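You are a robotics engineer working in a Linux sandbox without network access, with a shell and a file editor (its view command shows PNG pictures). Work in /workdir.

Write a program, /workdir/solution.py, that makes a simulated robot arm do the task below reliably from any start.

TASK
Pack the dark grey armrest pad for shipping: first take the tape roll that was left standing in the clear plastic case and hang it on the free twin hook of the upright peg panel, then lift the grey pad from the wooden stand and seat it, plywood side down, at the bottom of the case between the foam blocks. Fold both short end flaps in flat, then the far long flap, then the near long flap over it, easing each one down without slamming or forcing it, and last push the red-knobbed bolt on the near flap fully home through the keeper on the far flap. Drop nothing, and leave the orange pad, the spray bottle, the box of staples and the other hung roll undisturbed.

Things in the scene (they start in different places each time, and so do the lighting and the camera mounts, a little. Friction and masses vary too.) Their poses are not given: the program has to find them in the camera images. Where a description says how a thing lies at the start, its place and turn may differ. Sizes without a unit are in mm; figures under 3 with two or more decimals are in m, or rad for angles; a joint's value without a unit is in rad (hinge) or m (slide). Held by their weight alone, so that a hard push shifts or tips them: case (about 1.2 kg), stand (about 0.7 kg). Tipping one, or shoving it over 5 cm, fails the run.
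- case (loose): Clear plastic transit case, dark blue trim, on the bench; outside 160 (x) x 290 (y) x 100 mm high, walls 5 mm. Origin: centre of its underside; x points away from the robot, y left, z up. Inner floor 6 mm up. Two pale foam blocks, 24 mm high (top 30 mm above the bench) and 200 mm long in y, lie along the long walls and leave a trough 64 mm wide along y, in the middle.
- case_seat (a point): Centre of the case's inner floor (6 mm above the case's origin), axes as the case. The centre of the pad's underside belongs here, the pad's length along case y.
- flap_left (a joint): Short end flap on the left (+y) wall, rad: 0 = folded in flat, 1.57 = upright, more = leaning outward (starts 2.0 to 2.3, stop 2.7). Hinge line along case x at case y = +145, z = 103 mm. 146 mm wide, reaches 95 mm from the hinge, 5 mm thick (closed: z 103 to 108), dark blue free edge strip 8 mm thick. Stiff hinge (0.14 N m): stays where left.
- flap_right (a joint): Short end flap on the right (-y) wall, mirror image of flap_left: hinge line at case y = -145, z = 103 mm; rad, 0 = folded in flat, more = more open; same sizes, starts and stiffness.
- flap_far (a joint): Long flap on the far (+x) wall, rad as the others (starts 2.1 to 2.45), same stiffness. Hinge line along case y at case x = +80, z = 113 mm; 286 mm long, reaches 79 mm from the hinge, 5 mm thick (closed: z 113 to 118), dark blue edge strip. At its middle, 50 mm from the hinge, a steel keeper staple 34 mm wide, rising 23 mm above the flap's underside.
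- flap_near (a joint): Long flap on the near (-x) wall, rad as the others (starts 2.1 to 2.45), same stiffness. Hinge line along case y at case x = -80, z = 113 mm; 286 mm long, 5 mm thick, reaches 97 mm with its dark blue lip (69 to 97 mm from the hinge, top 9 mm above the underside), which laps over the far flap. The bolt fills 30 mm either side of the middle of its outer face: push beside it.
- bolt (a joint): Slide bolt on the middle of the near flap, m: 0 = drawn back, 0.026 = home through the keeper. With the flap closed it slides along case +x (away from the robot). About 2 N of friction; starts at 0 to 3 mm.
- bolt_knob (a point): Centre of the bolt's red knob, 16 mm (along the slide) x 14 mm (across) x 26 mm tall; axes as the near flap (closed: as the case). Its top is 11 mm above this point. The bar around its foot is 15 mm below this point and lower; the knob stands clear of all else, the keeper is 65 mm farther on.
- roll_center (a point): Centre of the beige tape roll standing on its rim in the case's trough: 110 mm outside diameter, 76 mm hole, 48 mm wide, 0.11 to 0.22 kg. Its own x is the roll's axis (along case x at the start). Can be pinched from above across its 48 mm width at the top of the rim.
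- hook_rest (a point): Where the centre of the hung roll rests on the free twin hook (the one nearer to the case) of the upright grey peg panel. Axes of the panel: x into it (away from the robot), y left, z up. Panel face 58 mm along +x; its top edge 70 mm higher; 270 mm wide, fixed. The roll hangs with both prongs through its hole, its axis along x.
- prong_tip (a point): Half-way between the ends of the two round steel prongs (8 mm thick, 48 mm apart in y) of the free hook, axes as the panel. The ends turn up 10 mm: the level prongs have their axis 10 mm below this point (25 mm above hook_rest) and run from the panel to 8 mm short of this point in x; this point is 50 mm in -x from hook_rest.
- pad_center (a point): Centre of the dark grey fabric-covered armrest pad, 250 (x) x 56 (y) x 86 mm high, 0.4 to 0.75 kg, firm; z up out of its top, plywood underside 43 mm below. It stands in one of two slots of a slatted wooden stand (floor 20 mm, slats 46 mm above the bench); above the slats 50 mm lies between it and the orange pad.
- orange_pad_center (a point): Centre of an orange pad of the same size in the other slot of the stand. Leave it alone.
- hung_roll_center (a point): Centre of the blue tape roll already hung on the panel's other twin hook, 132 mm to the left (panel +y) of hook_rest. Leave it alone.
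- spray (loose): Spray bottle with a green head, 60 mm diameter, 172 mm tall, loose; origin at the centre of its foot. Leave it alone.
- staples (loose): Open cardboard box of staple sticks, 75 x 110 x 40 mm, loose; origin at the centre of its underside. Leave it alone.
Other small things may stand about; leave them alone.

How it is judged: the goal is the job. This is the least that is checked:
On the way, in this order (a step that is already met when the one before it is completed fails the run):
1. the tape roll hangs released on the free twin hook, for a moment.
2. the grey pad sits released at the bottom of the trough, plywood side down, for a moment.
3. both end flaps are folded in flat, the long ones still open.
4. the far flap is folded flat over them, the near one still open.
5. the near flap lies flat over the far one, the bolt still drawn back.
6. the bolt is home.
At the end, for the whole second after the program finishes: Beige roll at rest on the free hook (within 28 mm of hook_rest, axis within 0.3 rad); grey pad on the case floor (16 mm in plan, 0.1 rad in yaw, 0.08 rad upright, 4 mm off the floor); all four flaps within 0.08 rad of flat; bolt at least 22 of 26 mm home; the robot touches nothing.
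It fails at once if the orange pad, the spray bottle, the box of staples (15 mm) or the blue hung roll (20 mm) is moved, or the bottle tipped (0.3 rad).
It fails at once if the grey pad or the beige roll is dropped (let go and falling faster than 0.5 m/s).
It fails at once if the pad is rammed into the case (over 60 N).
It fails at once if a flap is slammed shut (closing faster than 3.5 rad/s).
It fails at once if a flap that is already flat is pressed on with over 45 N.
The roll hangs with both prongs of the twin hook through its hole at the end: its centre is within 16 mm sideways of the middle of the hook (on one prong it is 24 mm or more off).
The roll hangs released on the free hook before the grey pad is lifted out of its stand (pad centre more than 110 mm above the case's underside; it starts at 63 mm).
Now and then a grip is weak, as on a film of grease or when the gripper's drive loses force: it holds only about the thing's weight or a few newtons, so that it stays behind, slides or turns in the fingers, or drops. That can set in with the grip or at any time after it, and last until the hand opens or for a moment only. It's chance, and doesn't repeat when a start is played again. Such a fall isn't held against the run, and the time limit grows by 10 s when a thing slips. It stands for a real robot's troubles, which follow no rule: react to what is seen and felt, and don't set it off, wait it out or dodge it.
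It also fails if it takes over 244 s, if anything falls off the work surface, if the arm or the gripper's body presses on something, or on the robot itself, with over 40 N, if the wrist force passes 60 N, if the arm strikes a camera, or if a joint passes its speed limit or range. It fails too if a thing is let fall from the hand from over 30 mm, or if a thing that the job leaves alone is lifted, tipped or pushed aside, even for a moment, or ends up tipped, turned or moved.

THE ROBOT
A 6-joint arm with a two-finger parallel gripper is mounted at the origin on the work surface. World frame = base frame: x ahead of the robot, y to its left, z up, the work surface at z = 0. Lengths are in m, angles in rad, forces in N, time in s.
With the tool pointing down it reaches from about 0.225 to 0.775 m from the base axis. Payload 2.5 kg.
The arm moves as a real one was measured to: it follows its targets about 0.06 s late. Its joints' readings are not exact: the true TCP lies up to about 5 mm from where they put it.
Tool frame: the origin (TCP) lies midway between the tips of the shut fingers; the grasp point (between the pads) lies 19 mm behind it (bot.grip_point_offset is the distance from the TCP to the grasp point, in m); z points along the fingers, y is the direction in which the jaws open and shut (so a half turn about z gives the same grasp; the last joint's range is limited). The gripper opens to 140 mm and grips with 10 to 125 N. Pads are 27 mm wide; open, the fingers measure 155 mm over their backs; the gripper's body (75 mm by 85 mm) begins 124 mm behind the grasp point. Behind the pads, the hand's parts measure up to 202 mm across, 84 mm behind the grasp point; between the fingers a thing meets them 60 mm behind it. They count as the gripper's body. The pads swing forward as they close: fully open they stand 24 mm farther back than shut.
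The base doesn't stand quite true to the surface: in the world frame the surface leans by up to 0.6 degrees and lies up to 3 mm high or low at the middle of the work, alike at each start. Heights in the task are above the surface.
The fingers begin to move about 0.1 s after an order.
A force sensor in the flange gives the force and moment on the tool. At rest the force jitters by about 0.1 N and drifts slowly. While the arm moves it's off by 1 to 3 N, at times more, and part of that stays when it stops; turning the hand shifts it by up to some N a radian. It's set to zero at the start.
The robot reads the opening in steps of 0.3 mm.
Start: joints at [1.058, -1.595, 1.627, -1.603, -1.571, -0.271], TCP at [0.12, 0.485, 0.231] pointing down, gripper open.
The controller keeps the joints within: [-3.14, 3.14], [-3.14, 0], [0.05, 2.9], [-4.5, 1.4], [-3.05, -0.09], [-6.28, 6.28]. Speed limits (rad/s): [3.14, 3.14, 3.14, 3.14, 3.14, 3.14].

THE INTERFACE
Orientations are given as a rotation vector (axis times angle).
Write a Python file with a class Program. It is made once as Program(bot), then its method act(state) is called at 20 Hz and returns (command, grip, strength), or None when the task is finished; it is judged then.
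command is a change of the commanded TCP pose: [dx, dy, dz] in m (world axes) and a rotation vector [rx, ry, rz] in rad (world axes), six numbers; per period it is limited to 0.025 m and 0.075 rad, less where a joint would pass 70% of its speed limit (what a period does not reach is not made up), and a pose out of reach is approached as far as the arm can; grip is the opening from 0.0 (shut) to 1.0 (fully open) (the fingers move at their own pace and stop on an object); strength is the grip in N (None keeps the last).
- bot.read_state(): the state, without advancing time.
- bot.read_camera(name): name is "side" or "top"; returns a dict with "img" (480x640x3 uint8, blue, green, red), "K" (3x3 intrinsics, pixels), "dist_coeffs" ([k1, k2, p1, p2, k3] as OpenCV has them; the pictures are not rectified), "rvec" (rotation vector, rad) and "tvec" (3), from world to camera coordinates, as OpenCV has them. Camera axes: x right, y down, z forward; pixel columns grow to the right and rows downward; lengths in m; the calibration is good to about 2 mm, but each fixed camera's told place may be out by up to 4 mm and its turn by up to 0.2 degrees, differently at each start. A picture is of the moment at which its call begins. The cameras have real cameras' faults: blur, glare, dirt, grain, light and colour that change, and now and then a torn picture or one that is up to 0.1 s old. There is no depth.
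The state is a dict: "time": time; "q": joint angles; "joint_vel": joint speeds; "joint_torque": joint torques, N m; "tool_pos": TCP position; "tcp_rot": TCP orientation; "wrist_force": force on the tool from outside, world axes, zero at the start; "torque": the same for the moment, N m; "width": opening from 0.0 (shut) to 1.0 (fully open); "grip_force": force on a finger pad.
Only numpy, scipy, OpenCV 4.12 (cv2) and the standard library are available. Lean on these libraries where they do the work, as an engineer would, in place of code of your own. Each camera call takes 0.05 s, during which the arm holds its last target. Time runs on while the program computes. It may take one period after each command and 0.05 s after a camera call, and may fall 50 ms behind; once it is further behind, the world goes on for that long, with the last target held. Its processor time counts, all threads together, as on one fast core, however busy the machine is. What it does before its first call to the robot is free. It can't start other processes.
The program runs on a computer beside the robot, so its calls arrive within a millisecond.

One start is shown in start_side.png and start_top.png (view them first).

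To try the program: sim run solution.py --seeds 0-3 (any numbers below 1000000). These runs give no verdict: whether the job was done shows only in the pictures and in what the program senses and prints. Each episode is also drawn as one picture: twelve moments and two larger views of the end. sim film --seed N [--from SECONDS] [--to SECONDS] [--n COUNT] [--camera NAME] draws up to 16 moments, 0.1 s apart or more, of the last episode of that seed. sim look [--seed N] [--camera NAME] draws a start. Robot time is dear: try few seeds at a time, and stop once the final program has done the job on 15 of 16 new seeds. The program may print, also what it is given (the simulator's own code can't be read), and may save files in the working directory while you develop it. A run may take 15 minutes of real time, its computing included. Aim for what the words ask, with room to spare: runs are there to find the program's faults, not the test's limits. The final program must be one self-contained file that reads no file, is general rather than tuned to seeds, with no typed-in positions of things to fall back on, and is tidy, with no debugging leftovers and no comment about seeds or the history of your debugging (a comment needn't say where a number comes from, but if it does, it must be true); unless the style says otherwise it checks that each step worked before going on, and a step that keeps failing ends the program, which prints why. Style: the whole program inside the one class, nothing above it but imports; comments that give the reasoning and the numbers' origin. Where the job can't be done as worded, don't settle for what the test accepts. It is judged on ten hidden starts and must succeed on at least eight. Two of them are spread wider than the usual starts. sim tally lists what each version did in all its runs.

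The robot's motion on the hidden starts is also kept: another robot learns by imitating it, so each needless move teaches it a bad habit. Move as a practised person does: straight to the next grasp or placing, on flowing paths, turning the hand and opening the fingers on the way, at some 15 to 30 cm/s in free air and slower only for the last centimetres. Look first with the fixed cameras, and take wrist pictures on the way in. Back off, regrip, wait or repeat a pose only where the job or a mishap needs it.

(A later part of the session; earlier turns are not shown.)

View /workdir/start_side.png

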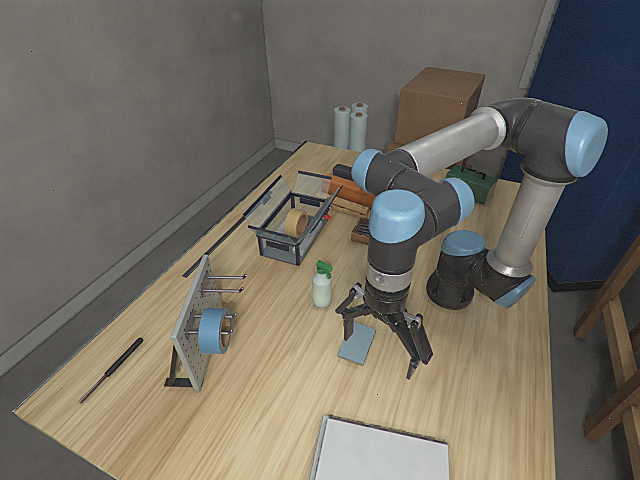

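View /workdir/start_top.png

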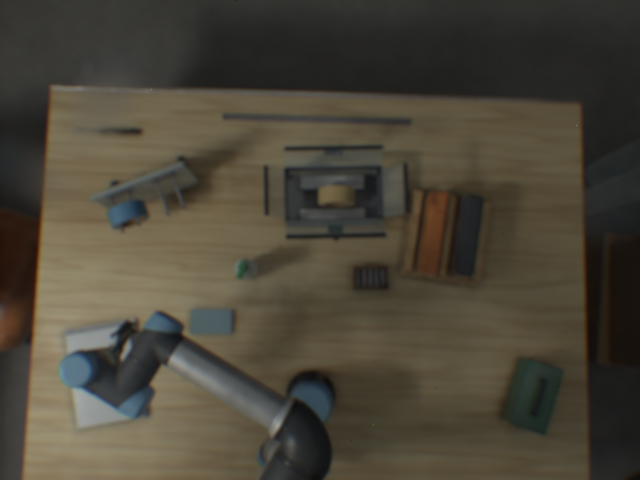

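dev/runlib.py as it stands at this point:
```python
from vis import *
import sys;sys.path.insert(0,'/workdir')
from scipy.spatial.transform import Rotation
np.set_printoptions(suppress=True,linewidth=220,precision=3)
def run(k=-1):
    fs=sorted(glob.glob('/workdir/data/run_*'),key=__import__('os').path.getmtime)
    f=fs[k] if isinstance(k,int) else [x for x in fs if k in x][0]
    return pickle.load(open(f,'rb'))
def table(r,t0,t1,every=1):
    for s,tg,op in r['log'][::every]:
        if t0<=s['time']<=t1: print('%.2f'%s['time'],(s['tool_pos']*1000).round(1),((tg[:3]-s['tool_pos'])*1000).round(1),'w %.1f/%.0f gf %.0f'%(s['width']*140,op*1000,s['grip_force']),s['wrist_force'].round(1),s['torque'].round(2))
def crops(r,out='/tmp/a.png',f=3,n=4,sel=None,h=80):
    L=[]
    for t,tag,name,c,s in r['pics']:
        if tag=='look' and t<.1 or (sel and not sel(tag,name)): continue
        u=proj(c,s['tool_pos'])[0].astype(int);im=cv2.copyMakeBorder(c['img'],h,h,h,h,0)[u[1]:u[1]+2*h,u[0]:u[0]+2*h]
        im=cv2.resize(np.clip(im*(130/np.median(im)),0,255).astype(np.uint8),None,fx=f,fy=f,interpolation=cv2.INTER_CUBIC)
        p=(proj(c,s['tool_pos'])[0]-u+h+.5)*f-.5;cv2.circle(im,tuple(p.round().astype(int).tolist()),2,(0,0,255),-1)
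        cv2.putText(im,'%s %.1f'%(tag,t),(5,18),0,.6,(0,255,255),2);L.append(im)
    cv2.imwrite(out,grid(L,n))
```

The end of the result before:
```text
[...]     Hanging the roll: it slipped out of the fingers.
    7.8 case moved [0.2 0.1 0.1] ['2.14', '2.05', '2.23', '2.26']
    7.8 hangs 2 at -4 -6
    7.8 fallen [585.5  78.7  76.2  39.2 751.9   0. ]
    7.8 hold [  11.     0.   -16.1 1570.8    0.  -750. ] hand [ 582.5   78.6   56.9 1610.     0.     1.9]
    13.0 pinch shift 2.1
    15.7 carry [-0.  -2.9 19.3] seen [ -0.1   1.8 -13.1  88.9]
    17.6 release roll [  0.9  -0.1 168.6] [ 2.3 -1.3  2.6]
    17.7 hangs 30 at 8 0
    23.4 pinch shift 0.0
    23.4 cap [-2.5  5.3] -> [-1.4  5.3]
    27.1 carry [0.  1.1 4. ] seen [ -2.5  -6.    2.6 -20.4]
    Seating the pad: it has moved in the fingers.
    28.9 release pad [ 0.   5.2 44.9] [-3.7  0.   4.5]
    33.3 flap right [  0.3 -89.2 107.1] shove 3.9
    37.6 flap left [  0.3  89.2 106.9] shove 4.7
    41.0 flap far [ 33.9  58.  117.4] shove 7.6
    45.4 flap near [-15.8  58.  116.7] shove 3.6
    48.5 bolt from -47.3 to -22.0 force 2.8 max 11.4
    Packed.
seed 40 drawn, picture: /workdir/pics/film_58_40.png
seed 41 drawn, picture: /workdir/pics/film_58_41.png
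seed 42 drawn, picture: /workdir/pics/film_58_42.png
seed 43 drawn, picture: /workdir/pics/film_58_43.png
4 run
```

View /workdir/pics/film_58_43.png

View /workdir/pics/film_58_41.png

```bash
cd /workdir/dev && python3 - <<'E'
from runlib import *
print('40 near'); table(run('091034_127'),41.4,42.2)
print('40 foam'); table(run('091034_127'),25.6,27.4)
print('42 foam'); table(run('091034_450'),26.8,29.6)
print('41'); table(run('091034_426'),14.6,19.4,2)
E
```

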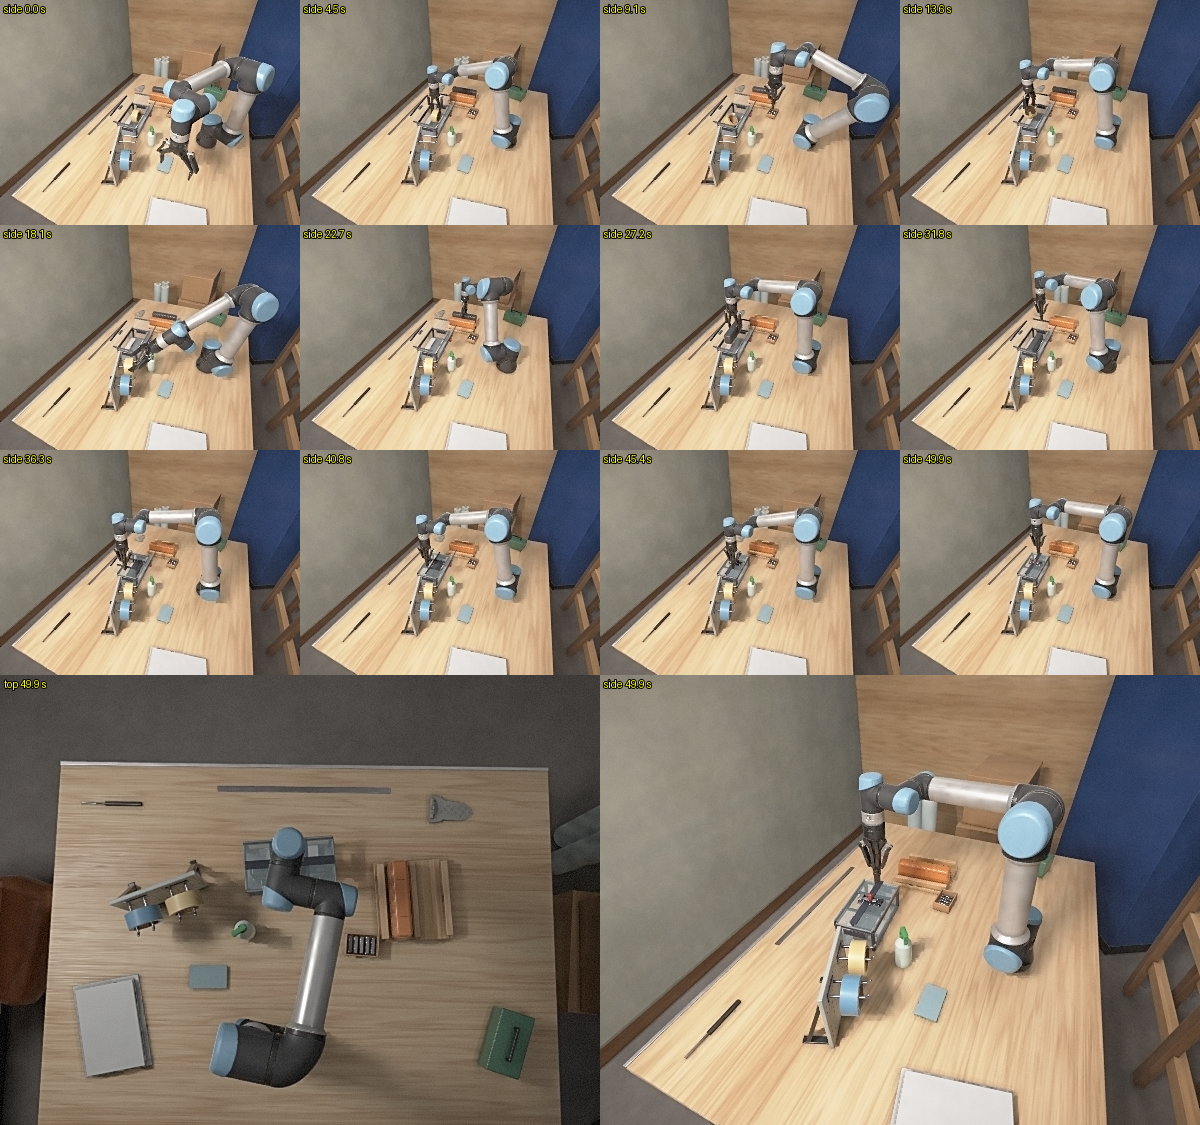

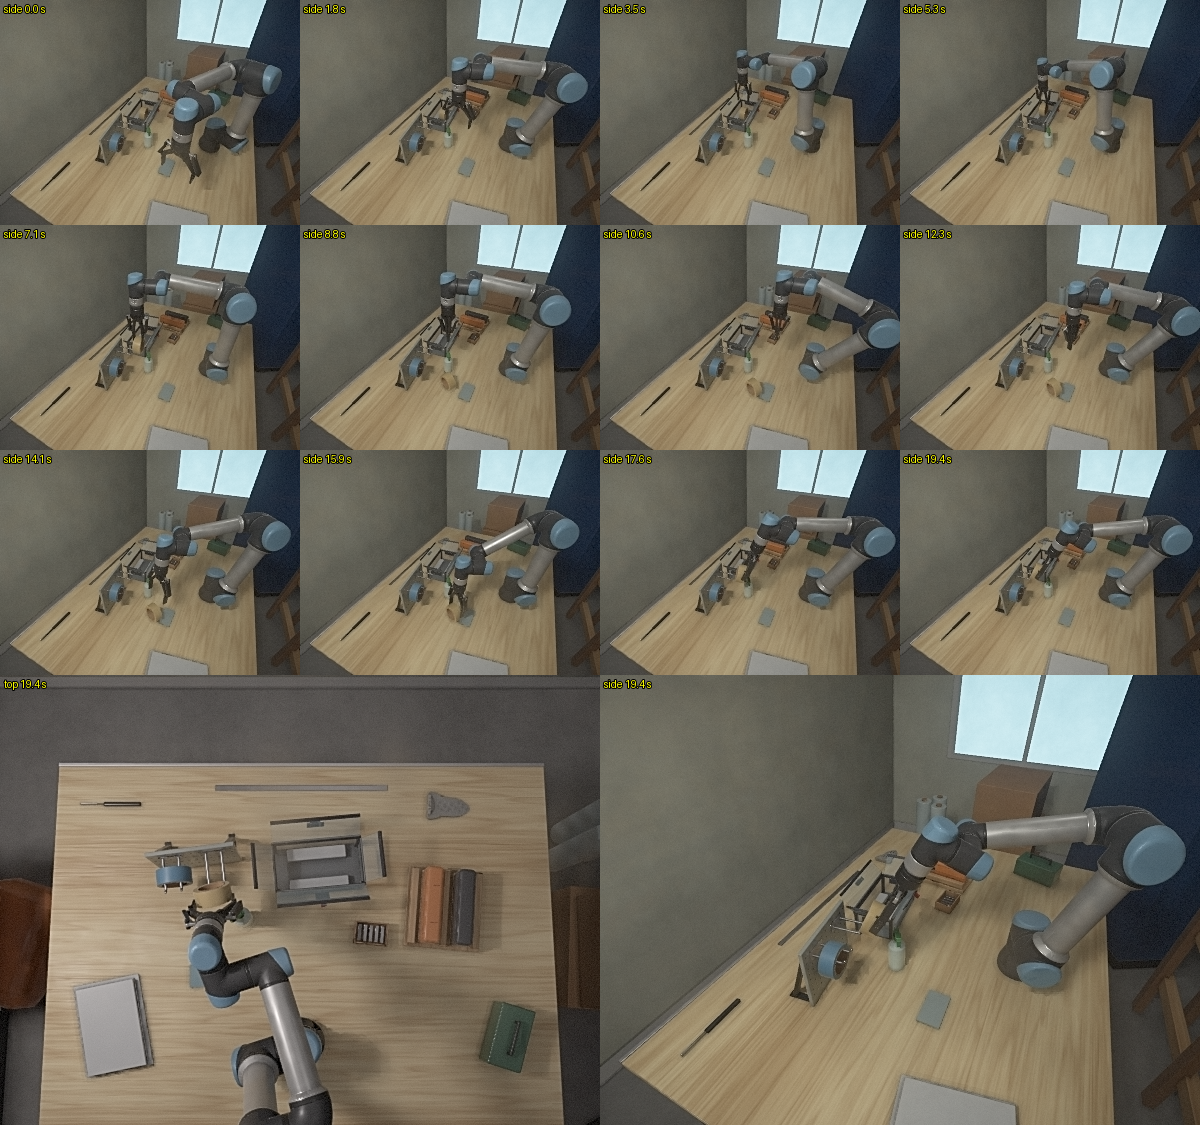

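```text
40 near
41.44 [420.5  87.9 209. ] [ -0.6  -0.  -16.4] w -0.0/0 gf 0 [ 0.2 -0.4 -0. ] [-0.    0.15  0.02]
41.49 [419.9  87.9 201.3] [ -0.1  -0.  -16.2] w -0.0/0 gf 0 [-1.3 -0.9 -0.8] [ 0.    0.05 -0.  ]
41.54 [419.8  87.9 193.7] [ -0.   -0.  -15.9] w -0.0/0 gf 0 [-1.1 -0.  -0.3] [ 0.01  0.02 -0.  ]
41.59 [419.8  87.8 186.1] [  0.1   0.  -14.3] w 0.0/0 gf 0 [ 0.3 -0.8 -0.9] [0.03 0.03 0.  ]
41.64 [419.8  87.9 178.8] [  1.5   0.  -10.4] w -0.0/0 gf 0 [ 1.3 -0.7 -0.7] [-0.01  0.02  0.01]
41.69 [419.9  87.9 172.8] [ 4.2  0.  -5.8] w -0.0/0 gf 0 [-1.2 -0.3 -0.2] [-0.01  0.1   0.02]
41.74 [421.1  88.  169. ] [ 7.6  0.1 -1.6] w -0.0/0 gf 0 [-1.5 -1.2 -0.8] [ 0.01  0.1  -0.03]
41.79 [423.7  88.  167.2] [9.8 0.2 1.4] w -0.0/0 gf 0 [-1.9 -1.  -0.6] [ 0.    0.12 -0.04]
41.84 [427.9  88.1 167.3] [10.2  0.2  3.2] w 0.0/0 gf 0 [ 0.5  0.5 -0.1] [-0.01  0.06 -0.01]
41.89 [432.7  88.2 168.5] [9.6 0.2 4.7] w -0.0/0 gf 0 [0.2 0.2 0.5] [-0. -0. -0.]
41.94 [436.9  88.4 170.3] [0. 0. 0.] w -0.0/0 gf 5 [-10.    1.2   7.7] [0.45 2.93 0.01]
41.99 [440.2  88.5 172.2] [-3.3 -0.1 -0.8] w -0.0/0 gf 2 [0.2 0.4 4.5] [ 0.45  0.53 -0.  ]
42.04 [438.3  88.4 171.1] [-1.4  0.   3.5] w -0.0/0 gf 0 [-1.6 -0.8 -1.4] [ 0.02  0.15 -0.01]
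42.09 [436.9  88.4 171.5] [ 0.  -0.   8.5] w -0.0/0 gf 0 [-1.4 -0.1 -1.5] [-0.02  0.07 -0.01]
42.14 [436.6  88.4 174.3] [ 0.3 -0.  13.3] w -0.0/0 gf 0 [-0.4  0.4 -2.4] [-0.    0.04  0.01]
42.19 [436.6  88.4 179.4] [ 0.3 -0.  17.9] w -0.0/0 gf 0 [-0.1  1.6 -0.9] [-0.03  0.02 -0.  ]
40 foam
25.64 [579.8  41.3 118.6] [  0.4  -0.  -15. ] w 55.3/0 gf 31 [-0.5 -0.9 -6.5] [-0.12 -0.03 -0.  ]
25.69 [579.7  41.3 111.2] [  0.4  -0.1 -15. ] w 55.3/0 gf 31 [-1.6 -0.9 -6.5] [-0.1  -0.02  0.  ]
25.74 [579.8  41.3 103.9] [  0.4  -0.  -15.1] w 55.3/0 gf 31 [ 0.1 -1.2 -6. ] [-0.12 -0.04 -0.01]
25.79 [579.7  41.3  96.5] [  0.4  -0.1 -14.6] w 55.3/0 gf 31 [-0.1  0.1 -5.6] [-0.16 -0.02  0.01]
25.84 [579.7  41.3  89.1] [  0.4  -0.1 -12. ] w 55.3/0 gf 31 [ 0.5 -0.2 -7.3] [-0.12 -0.01  0.02]
25.89 [579.6  41.3  82.3] [ 0.6 -0.1 -7.9] w 55.3/0 gf 31 [-0.8 -0.9 -6.7] [-0.12 -0.02 -0.02]
25.94 [579.4  41.4  77.2] [ 0.7 -0.1 -4.2] w 55.3/0 gf 31 [-0.8 -1.1 -7.3] [-0.13 -0.02 -0.01]
25.99 [579.4  41.4  74.1] [ 0.8 -0.1 -2.5] w 55.3/0 gf 31 [-0.3 -1.4 -7.6] [-0.13 -0.   -0.01]
26.04 [579.5  41.3  72.4] [ 0.6 -0.1 -2.3] w 55.3/0 gf 31 [-0.3 -0.6 -6.2] [-0.13 -0.06 -0.01]
26.09 [579.6  41.3  71. ] [ 0.5 -0.1 -2.4] w 55.3/0 gf 31 [ 0.9 -1.  -5.8] [-0.12 -0.05 -0.01]
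26.14 [579.7  41.3  69.6] [0. 0. 0.] w 55.3/0 gf 31 [-0.5  0.9 -1.1] [ 0.02  0.25 -0.07]
26.19 [579.8  41.4  68.8] [-0.1 -0.   1.6] w 55.3/0 gf 31 [0.9 0.8 0.5] [-0.07 -0.08 -0.01]
26.24 [579.6  41.3  69.2] [ 0.1 -0.   2.6] w 55.3/0 gf 31 [ 0.8 -1.8 -4.7] [-0.34 -0.09  0.02]
26.29 [579.3  41.4  69.8] [ 0.4 -0.1  3.4] w 55.3/0 gf 31 [-0.1 -1.5 -6.9] [-0.08  0.03 -0.01]
26.34 [579.2  41.4  71. ] [ 1.5 -0.1  2.5] w 55.3/0 gf 31 [ 0.4 -1.8 -6.9] [-0.09 -0.01  0.  ]
26.39 [579.4  41.3  72.3] [ 2.7 -0.   0.9] w 55.3/0 gf 31 [-0.4 -0.5 -5.5] [-0.11  0.08 -0.  ]
26.44 [580.2  41.4  72.8] [ 3.2 -0.   0.1] w 55.3/0 gf 31 [-0.3 -0.2 -5.6] [-0.12  0.05 -0.02]
26.49 [581.5  41.4  72.7] [ 2.6 -0.   0.1] w 55.3/0 gf 31 [ 0.5 -0.4 -6. ] [-0.13 -0.01  0.  ]
26.54 [582.8  41.4  72.5] [ 1.4 -0.  -0.4] w 55.3/0 gf 31 [ 0.7 -0.9 -5.7] [-0.14 -0.11 -0.01]
26.59 [583.6  41.4  72.2] [ 0.6 -0.  -1.3] w 55.3/0 gf 31 [-0.2 -0.8 -5.6] [-0.12 -0.16 -0.02]
26.64 [583.8  41.4  71.5] [ 0.4 -0.  -2.2] w 55.3/0 gf 31 [ 0.6  0.3 -5.9] [-0.14 -0.07 -0.  ]
26.69 [583.8  41.4  70.4] [ 0.4 -0.  -2.5] w 55.3/0 gf 31 [ 0.4 -0.  -6. ] [-0.13 -0.03  0.  ]
26.74 [583.7  41.4  69. ] [ 0.4 -0.  -2.5] w 55.3/0 gf 31 [-0.   0.1 -6.2] [-0.14 -0.02  0.  ]
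26.79 [583.7  41.4  67.5] [ 0.4 -0.1 -2.5] w 55.3/0 gf 31 [-0.3  0.  -5.7] [-0.17 -0.03 -0.01]
26.84 [583.7  41.4  66. ] [ 0.5 -0.1 -2.5] w 55.3/0 gf 31 [ 0.2 -0.4 -6.1] [-0.12 -0.02 -0.02]
26.89 [583.7  41.4  64.6] [ 0.5 -0.1 -3.2] w 55.3/0 gf 31 [ 0.2 -1.4 -5.1] [-0.1  -0.04 -0.03]
26.94 [583.7  41.4  63. ] [ 0.4 -0.1 -4.6] w 55.3/0 gf 31 [ 0.6 -1.2 -5.8] [-0.1  -0.03 -0.01]
26.99 [583.7  41.4  60.9] [ 0.4 -0.1 -5.4] w 55.3/0 gf 31 [-0.2 -1.7 -5.7] [-0.11 -0.03 -0.02]
27.04 [583.8  41.4  58.2] [ 0.4 -0.1 -5.7] w 55.3/0 gf 31 [ 0.9 -1.6 -6.4] [-0.12 -0.05  0.01]
27.09 [583.7  41.4  55.3] [ 0.4 -0.1 -5.2] w 55.3/0 gf 31 [ 1.  -0.9 -6. ] [-0.11 -0.01  0.01]
27.14 [583.7  41.4  52.4] [ 0.5 -0.1 -3.5] w 55.3/0 gf 31 [ 0.  -1.7 -5.6] [-0.12 -0.03 -0.02]
27.19 [583.6  41.4  50. ] [ 0.5 -0.1 -1.9] w 55.3/0 gf 31 [-0.4 -0.5 -6.1] [-0.14 -0.04 -0.01]
27.24 [583.5  41.4  48.4] [ 0.6 -0.1 -1.2] w 55.3/0 gf 31 [-0.7 -0.1 -7. ] [-0.12 -0.02 -0.01]
27.29 [583.6  41.4  47.4] [ 0.6 -0.1 -1.1] w 55.3/0 gf 31 [-0.3  0.  -6.9] [-0.12 -0.03 -0.02]
27.34 [583.7  41.4  46.6] [ 0.5 -0.1 -1.2] w 55.3/0 gf 31 [-1.6  0.  -3.1] [-0.17  0.08 -0.05]
27.39 [583.9  41.4  46.1] [0. 0. 0.] w 55.3/0 gf 32 [-1.6  1.5 -0.8] [-0.2   0.11 -0.08]
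42 foam
26.81 [563.3  -9.7 109. ] [  0.4  -0.1 -15.3] w 55.3/0 gf 31 [-0.2 -0.  -5.5] [-0.07 -0.02 -0.02]
26.86 [563.3  -9.7 101.5] [  0.4  -0.1 -15.2] w 55.3/0 gf 31 [-0.6  1.6 -7.5] [-0.05 -0.02  0.01]
26.91 [563.3  -9.7  94. ] [  0.4  -0.1 -13.5] w 55.3/0 gf 31 [ 1.8  1.  -6.2] [-0.04 -0.05 -0.01]
26.96 [563.2  -9.7  86.8] [ 0.5 -0.1 -9.8] w 55.3/0 gf 31 [ 0.5 -0.1 -6.8] [-0.06 -0.02 -0.03]
27.01 [563.   -9.6  80.8] [ 0.7 -0.2 -5.5] w 55.3/0 gf 31 [ 0.7  0.7 -6.7] [-0.03 -0.01 -0.01]
27.06 [562.9  -9.6  76.8] [ 0.8 -0.2 -3.1] w 55.3/0 gf 31 [ 0.7  0.4 -7.3] [-0.03 -0.03 -0.02]
27.11 [563.   -9.6  74.6] [ 0.7 -0.2 -2.4] w 55.3/0 gf 31 [ 0.5  0.2 -7.8] [-0.07  0.01 -0.01]
27.16 [563.2  -9.6  73.2] [ 0.5 -0.1 -2.4] w 55.3/0 gf 31 [ 0.5  0.2 -7.1] [-0.07 -0.02 -0.01]
27.21 [563.2  -9.7  71.8] [ 0.5 -0.1 -2.5] w 55.3/0 gf 31 [ 0.7 -0.4 -6.7] [-0.09 -0.01 -0.02]
27.26 [563.2  -9.7  70.3] [ 0.5 -0.1 -2.6] w 55.3/0 gf 31 [ 0.  -0.6 -6.2] [-0.09 -0.   -0.01]
27.31 [563.2  -9.7  68.9] [ 0.5 -0.1 -2.6] w 55.3/0 gf 31 [ 0.1  0.2 -6.7] [-0.06 -0.02  0.02]
27.36 [563.2  -9.7  67.4] [ 0.5 -0.1 -2.7] w 55.3/0 gf 31 [ 0.2  0.3 -6.2] [-0.03 -0.04 -0.01]
27.41 [563.4  -9.6  66.2] [0. 0. 0.] w 55.3/0 gf 31 [-1.1  3.1 -2.6] [-0.05  0.24 -0.18]
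27.46 [563.4  -9.6  65. ] [0.  0.  1.9] w 55.3/0 gf 31 [ 3.6 -0.1 -7.3] [-0.3  -1.2   0.32]
27.51 [563.2  -9.5  65.4] [ 0.2 -0.1  2.9] w 55.3/0 gf 31 [ 2.5  1.1 -7.7] [ 0.03 -0.9   0.23]
27.56 [563.2  -9.4  66.3] [ 0.2 -0.2  3.3] w 55.3/0 gf 31 [ 2.   0.1 -7.5] [ 0.02 -0.79  0.18]
27.61 [563.1  -9.4  67.5] [-0.3 -0.2  2.4] w 55.3/0 gf 31 [ 0.5 -0.2 -6. ] [-0.06  0.02 -0.04]
27.66 [562.9  -9.5  68.7] [-1.5 -0.3  0.8] w 55.3/0 gf 31 [ 1.2 -0.4 -6.1] [-0.07 -0.1  -0.03]
27.71 [562.5  -9.6  69.3] [-2.1 -0.3 -0.1] w 55.3/0 gf 31 [ 1.7 -0.1 -5.8] [-0.04 -0.17 -0.04]
27.76 [561.3  -9.7  69.1] [-1.6 -0.3 -0.1] w 55.3/0 gf 31 [ 0.5 -0.7 -7. ] [-0.09 -0.01 -0.07]
27.81 [560.2  -9.8  68.7] [-0.5 -0.2 -0.5] w 55.3/0 gf 31 [ 0.5 -0.6 -8. ] [-0.08  0.04 -0.05]
27.86 [559.4  -9.8  68.4] [ 0.3 -0.1 -1.4] w 55.3/0 gf 31 [ 0.3 -0.3 -7. ] [-0.09  0.1  -0.03]
27.91 [559.3  -9.9  67.7] [ 0.4 -0.1 -2.2] w 55.3/0 gf 31 [ 0.8  0.1 -6.4] [-0.07  0.01 -0.02]
27.96 [559.4  -9.8  66.7] [0. 0. 0.] w 55.3/0 gf 33 [-1.9  3.3 15.3] [ 0.4   1.7  -0.07]
28.01 [559.5  -9.9  66.6] [-0.1  0.   0.8] w 55.3/0 gf 33 [-7.4  4.4 19.6] [ 0.54  3.69 -0.11]
28.06 [559.2  -9.8  66.9] [ 0.1 -0.   1.9] w 55.3/0 gf 32 [ 0.3  1.  -2.8] [-0.22  0.22 -0.07]
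28.11 [559.1  -9.8  67.2] [ 0.3 -0.1  2.9] w 55.3/0 gf 31 [ 1.   0.8 -7.3] [-0.05 -0.01 -0.01]
28.16 [558.9  -9.7  68.1] [ 1.2 -0.1  2.6] w 55.3/0 gf 31 [ 0.5  0.4 -6.2] [-0.   -0.01  0.01]
28.21 [559.   -9.7  69.3] [ 2.5 -0.1  1.4] w 55.3/0 gf 31 [ 0.6 -0.5 -6.4] [-0.05  0.06 -0.06]
28.26 [559.7  -9.7  70. ] [ 3.2 -0.1  0.6] w 55.3/0 gf 31 [ 0.9 -0.9 -6.4] [-0.06  0.06 -0.06]
28.31 [560.9  -9.7  70.2] [ 3.4 -0.   0.4] w 55.3/0 gf 31 [ 0.6 -0.3 -6.3] [-0.05 -0.   -0.03]
28.36 [562.3  -9.6  70.2] [ 3.5 -0.   0.5] w 55.3/0 gf 31 [ 0.5 -0.  -7.2] [-0.05 -0.01 -0.  ]
28.41 [563.7  -9.6  70.1] [ 3.3 -0.   0.5] w 55.3/0 gf 31 [ 1.  -0.1 -7.1] [-0.07 -0.01 -0.02]
28.46 [565.1  -9.5  70.1] [ 2.6 -0.   0.5] w 55.3/0 gf 31 [ 0.8 -0.8 -7.2] [-0.07 -0.06 -0.01]
28.51 [566.3  -9.5  70. ] [ 1.4 -0.1 -0.2] w 55.3/0 gf 31 [ 1.5 -0.3 -7. ] [-0.05 -0.08 -0.  ]
28.56 [567.1  -9.5  70. ] [ 0.6 -0.1 -1.4] w 55.3/0 gf 31 [ 1.1 -0.1 -6.2] [-0.07 -0.12 -0.03]
28.61 [567.4  -9.5  69.4] [ 0.3 -0.1 -2.2] w 55.3/0 gf 31 [-0.2  0.2 -6.3] [-0.07 -0.04 -0.  ]
28.66 [567.3  -9.5  68.2] [ 0.4 -0.1 -2.5] w 55.3/0 gf 31 [-0.5 -0.4 -6.4] [-0.07 -0.02 -0.01]
28.71 [567.3  -9.5  66.8] [ 0.4 -0.1 -3. ] w 55.3/0 gf 31 [ 0.2 -0.6 -6.7] [-0.08 -0.01 -0.03]
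28.76 [567.3  -9.5  65.2] [ 0.4 -0.1 -4.3] w 55.3/0 gf 31 [ 0.1 -0.1 -6.5] [-0.07 -0.01 -0.  ]
28.81 [567.3  -9.5  63.3] [ 0.4 -0.1 -5.4] w 55.3/0 gf 31 [ 0.3 -0.2 -6. ] [-0.04 -0.03 -0.02]
28.86 [567.3  -9.5  60.7] [ 0.4 -0.1 -5.7] w 55.3/0 gf 31 [-0.2 -1.  -5.6] [-0.06 -0.05 -0.02]
28.91 [567.3  -9.5  57.8] [ 0.4 -0.1 -5.6] w 55.3/0 gf 31 [-0.3  0.2 -5.5] [-0.04 -0.04 -0.02]
28.96 [567.2  -9.5  54.8] [ 0.4 -0.1 -4. ] w 55.3/0 gf 31 [-0.4  0.6 -5.3] [-0.03 -0.03 -0.01]
29.01 [567.2  -9.5  52.1] [ 0.5 -0.1 -2.2] w 55.3/0 gf 31 [ 0.5  0.4 -7.2] [-0.08 -0.01 -0.03]
29.06 [567.1  -9.5  50.4] [ 0.6 -0.1 -1.3] w 55.3/0 gf 31 [ 0.8 -0.4 -7.8] [-0.05 -0.   -0.04]
29.11 [567.1  -9.5  49.3] [ 0.6 -0.1 -1.2] w 55.3/0 gf 31 [ 0.8 -0.1 -5.6] [-0.03 -0.04 -0.03]
29.16 [567.2  -9.5  48.5] [ 0.5 -0.1 -1.2] w 55.3/0 gf 31 [ 0.5  0.6 -6.1] [-0.05 -0.04 -0.01]
29.21 [567.2  -9.5  47.6] [ 0.5 -0.1 -1.3] w 55.3/0 gf 31 [ 0.5  0.9 -6.1] [-0.04 -0.04 -0.01]
29.26 [567.2  -9.5  46.8] [ 0.5 -0.1 -1.3] w 55.3/0 gf 31 [ 0.1  0.9 -5.7] [-0.02 -0.05 -0.01]
29.31 [567.2  -9.5  45.9] [ 0.5 -0.1 -1.3] w 55.3/0 gf 31 [ 0.3 -0.5 -5.5] [-0.   -0.05 -0.  ]
29.36 [567.2  -9.5  45. ] [ 0.5 -0.1 -1.3] w 55.3/0 gf 31 [ 0.3  0.2 -5.3] [-0.01 -0.06 -0.  ]
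29.41 [567.2  -9.5  44.1] [ 0.5 -0.1 -1.3] w 55.3/0 gf 32 [ 0.1  0.8 -3.5] [-0.03  0.    0.  ]
29.46 [567.5  -9.5  43.8] [0. 0. 0.] w 55.3/0 gf 33 [-8.5  2.2 15.9] [ 0.44  2.63 -0.04]
29.51 [567.6  -9.6  43.8] [-0.2  0.  -0. ] w 55.3/76 gf 33 [-6.5  1.  13.2] [ 0.26  2.11 -0.05]
29.56 [567.5  -9.6  43.9] [-0.1  0.  -0.1] w 55.3/76 gf 32 [ 0.4 -0.2 -1. ] [-0.19 -0.15 -0.02]
41
14.66 [289.7 323.2  85.7] [ 0.4  0.7 -7.3] w 134.0/134 gf 0 [ 0.8 -3.   1.1] [-0.26  0.05 -0.03]
14.76 [290.1 323.8  78.8] [ 0.4  0.6 -7.3] w 134.0/134 gf 0 [ 1.5 -0.9  0.7] [-0.23  0.04 -0.03]
14.86 [290.4 324.4  71.8] [ 0.4  0.6 -7.3] w 134.0/134 gf 0 [ 1.6 -1.6  1.1] [-0.24 -0.   -0.02]
14.96 [290.8 325.1  64.9] [ 0.4  0.6 -7.3] w 134.0/134 gf 0 [ 0.5 -0.5  0.5] [-0.23  0.06 -0.02]
15.06 [291.2 325.7  58. ] [ 0.4  0.6 -7.3] w 134.0/134 gf 0 [ 0.5 -1.3  0.2] [-0.22  0.06 -0.02]
15.16 [291.5 326.3  51.1] [ 0.4  0.6 -6.9] w 134.0/134 gf 0 [ 1.6 -1.8 -1.9] [-0.25  0.04 -0.03]
15.26 [291.7 326.8  44.8] [ 0.2  0.2 -1.7] w 134.0/130 gf 0 [ 1.  -2.4 -0.2] [-0.27  0.04 -0.03]
15.36 [291.8 326.9  42.9] [0.2 0.1 0.1] w 134.0/124 gf 0 [ 0.7 -2.7  0.4] [-0.29  0.07 -0.04]
15.46 [291.9 327.   43. ] [-1.7  1.   0. ] w 127.1/116 gf 1 [ 0.1 -1.9  2.2] [-0.07  0.45  0.04]
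15.56 [290.4 327.9  43. ] [-3.6  2.1  0. ] w 120.0/109 gf 0 [ 1.9 -1.9  0.7] [-0.28  0.04 -0.02]
15.66 [287.  329.9  43. ] [-2.9  1.7  0. ] w 113.2/102 gf 0 [ 1.9 -2.   0.7] [-0.25  0.04 -0.02]
15.76 [285.4 331.3  43.8] [-1.4  0.3 -0.7] w 108.2/0 gf 31 [ 3.6 -5.8  9.2] [-1.21 -1.19 -0.24]
15.86 [285.  331.6  43.9] [-1.2 -0.4  3.5] w 108.0/0 gf 32 [ 4.  -2.5  3.9] [-0.43 -0.88 -0.14]
15.96 [283.5 330.9  47. ] [-0.3 -0.9 13.3] w 108.0/0 gf 34 [ 1.1 -2.6 -3.5] [-0.37  0.11 -0.03]
16.06 [282.8 329.8  59.2] [-0.7 -1.7 22.7] w 108.0/0 gf 34 [ 2.5 -0.6 -3.3] [-0.32  0.11 -0.01]
16.16 [281.8 328.   80.2] [-1.1 -2.3 29. ] w 108.0/0 gf 34 [ 1.8 -2.8 -3.7] [-0.35  0.1  -0.03]
16.26 [280.6 325.9 107.2] [-1.4 -2.5 29.4] w 108.0/0 gf 34 [ 2.5 -2.6 -3.9] [-0.32  0.1  -0.03]
16.36 [279.3 323.5 134.7] [-1.5 -2.6 29.2] w 108.0/0 gf 34 [ 0.9 -1.5 -1.7] [-0.31  0.11 -0.03]
16.46 [277.9 321.1 162.1] [-1.4 -2.4 29.2] w 108.0/0 gf 34 [ 1.9 -1.4 -1.7] [-0.32  0.09 -0.02]
16.56 [276.6 318.9 189.5] [-0.6 -1.  29.1] w 108.0/0 gf 34 [ 1.  -2.8  0.6] [-0.39  0.12 -0.02]
16.66 [276.2 317.9 216.6] [ 1.9 -0.9 23.3] w 108.0/0 gf 34 [ 0.4 -1.  -0.9] [-0.33  0.16 -0.02]
16.76 [278.3 317.2 238.6] [ 5.7 -2.5 14.3] w 108.0/0 gf 34 [ 0.8 -0.3  0.3] [-0.25  0.16 -0.01]
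16.86 [283.8 314.9 252.1] [10.1 -4.2  7.6] w 108.0/0 gf 34 [ 1.5 -2.1 -1. ] [-0.28  0.19 -0.02]
16.96 [293.6 311.1 259.3] [15.5 -6.3  1.4] w 108.0/0 gf 34 [ 0.5 -0.4 -1.1] [-0.27  0.24 -0.  ]
17.06 [308.2 305.3 260.7] [17.3 -7.   0. ] w 108.0/0 gf 34 [ 1.5 -2.2 -2.1] [-0.42  0.25 -0.03]
17.16 [324.5 298.7 260.5] [17.5 -6.9  0.2] w 108.0/0 gf 34 [-1.3 -3.1 -3.3] [-0.52  0.35 -0.05]
17.26 [341.  292.1 260.5] [17.4 -6.8  0.2] w 108.0/0 gf 34 [ 1.7 -1.2 -1.5] [-0.51  0.43 -0.04]
17.36 [357.4 285.7 260.5] [17.5 -6.8  0.2] w 108.0/0 gf 34 [-2.2 -2.5 -0.7] [-0.53  0.59 -0.04]
17.46 [373.8 279.2 260.5] [17.5 -6.8  0.2] w 108.0/0 gf 34 [ 1.3 -3.  -1.4] [-0.55  0.68 -0.06]
17.56 [390.3 272.7 260.4] [17.5 -6.8  0.3] w 108.0/0 gf 34 [ 0.6 -1.1 -1.7] [-0.48  0.81 -0.04]
17.66 [406.7 266.2 260.4] [16.9 -6.5 -2.4] w 108.0/0 gf 34 [ 0.1 -1.8 -2.2] [-0.44  0.92 -0.05]
17.76 [422.4 260.1 258. ] [12.4 -4.8 -9.1] w 108.0/0 gf 34 [ 1.9 -1.2  0.9] [-0.4   0.88 -0.08]
17.86 [434.  255.6 249.2] [  8.   -3.2 -15.6] w 108.0/0 gf 34 [ 0.4 -2.8 -0.6] [-0.33  0.99 -0.07]
17.96 [440.7 253.  239.4] [-2.5  1.   3.5] w 108.0/0 gf 40 [-15.6  -8.7  20.4] [-0.85  2.19 -0.22]
```

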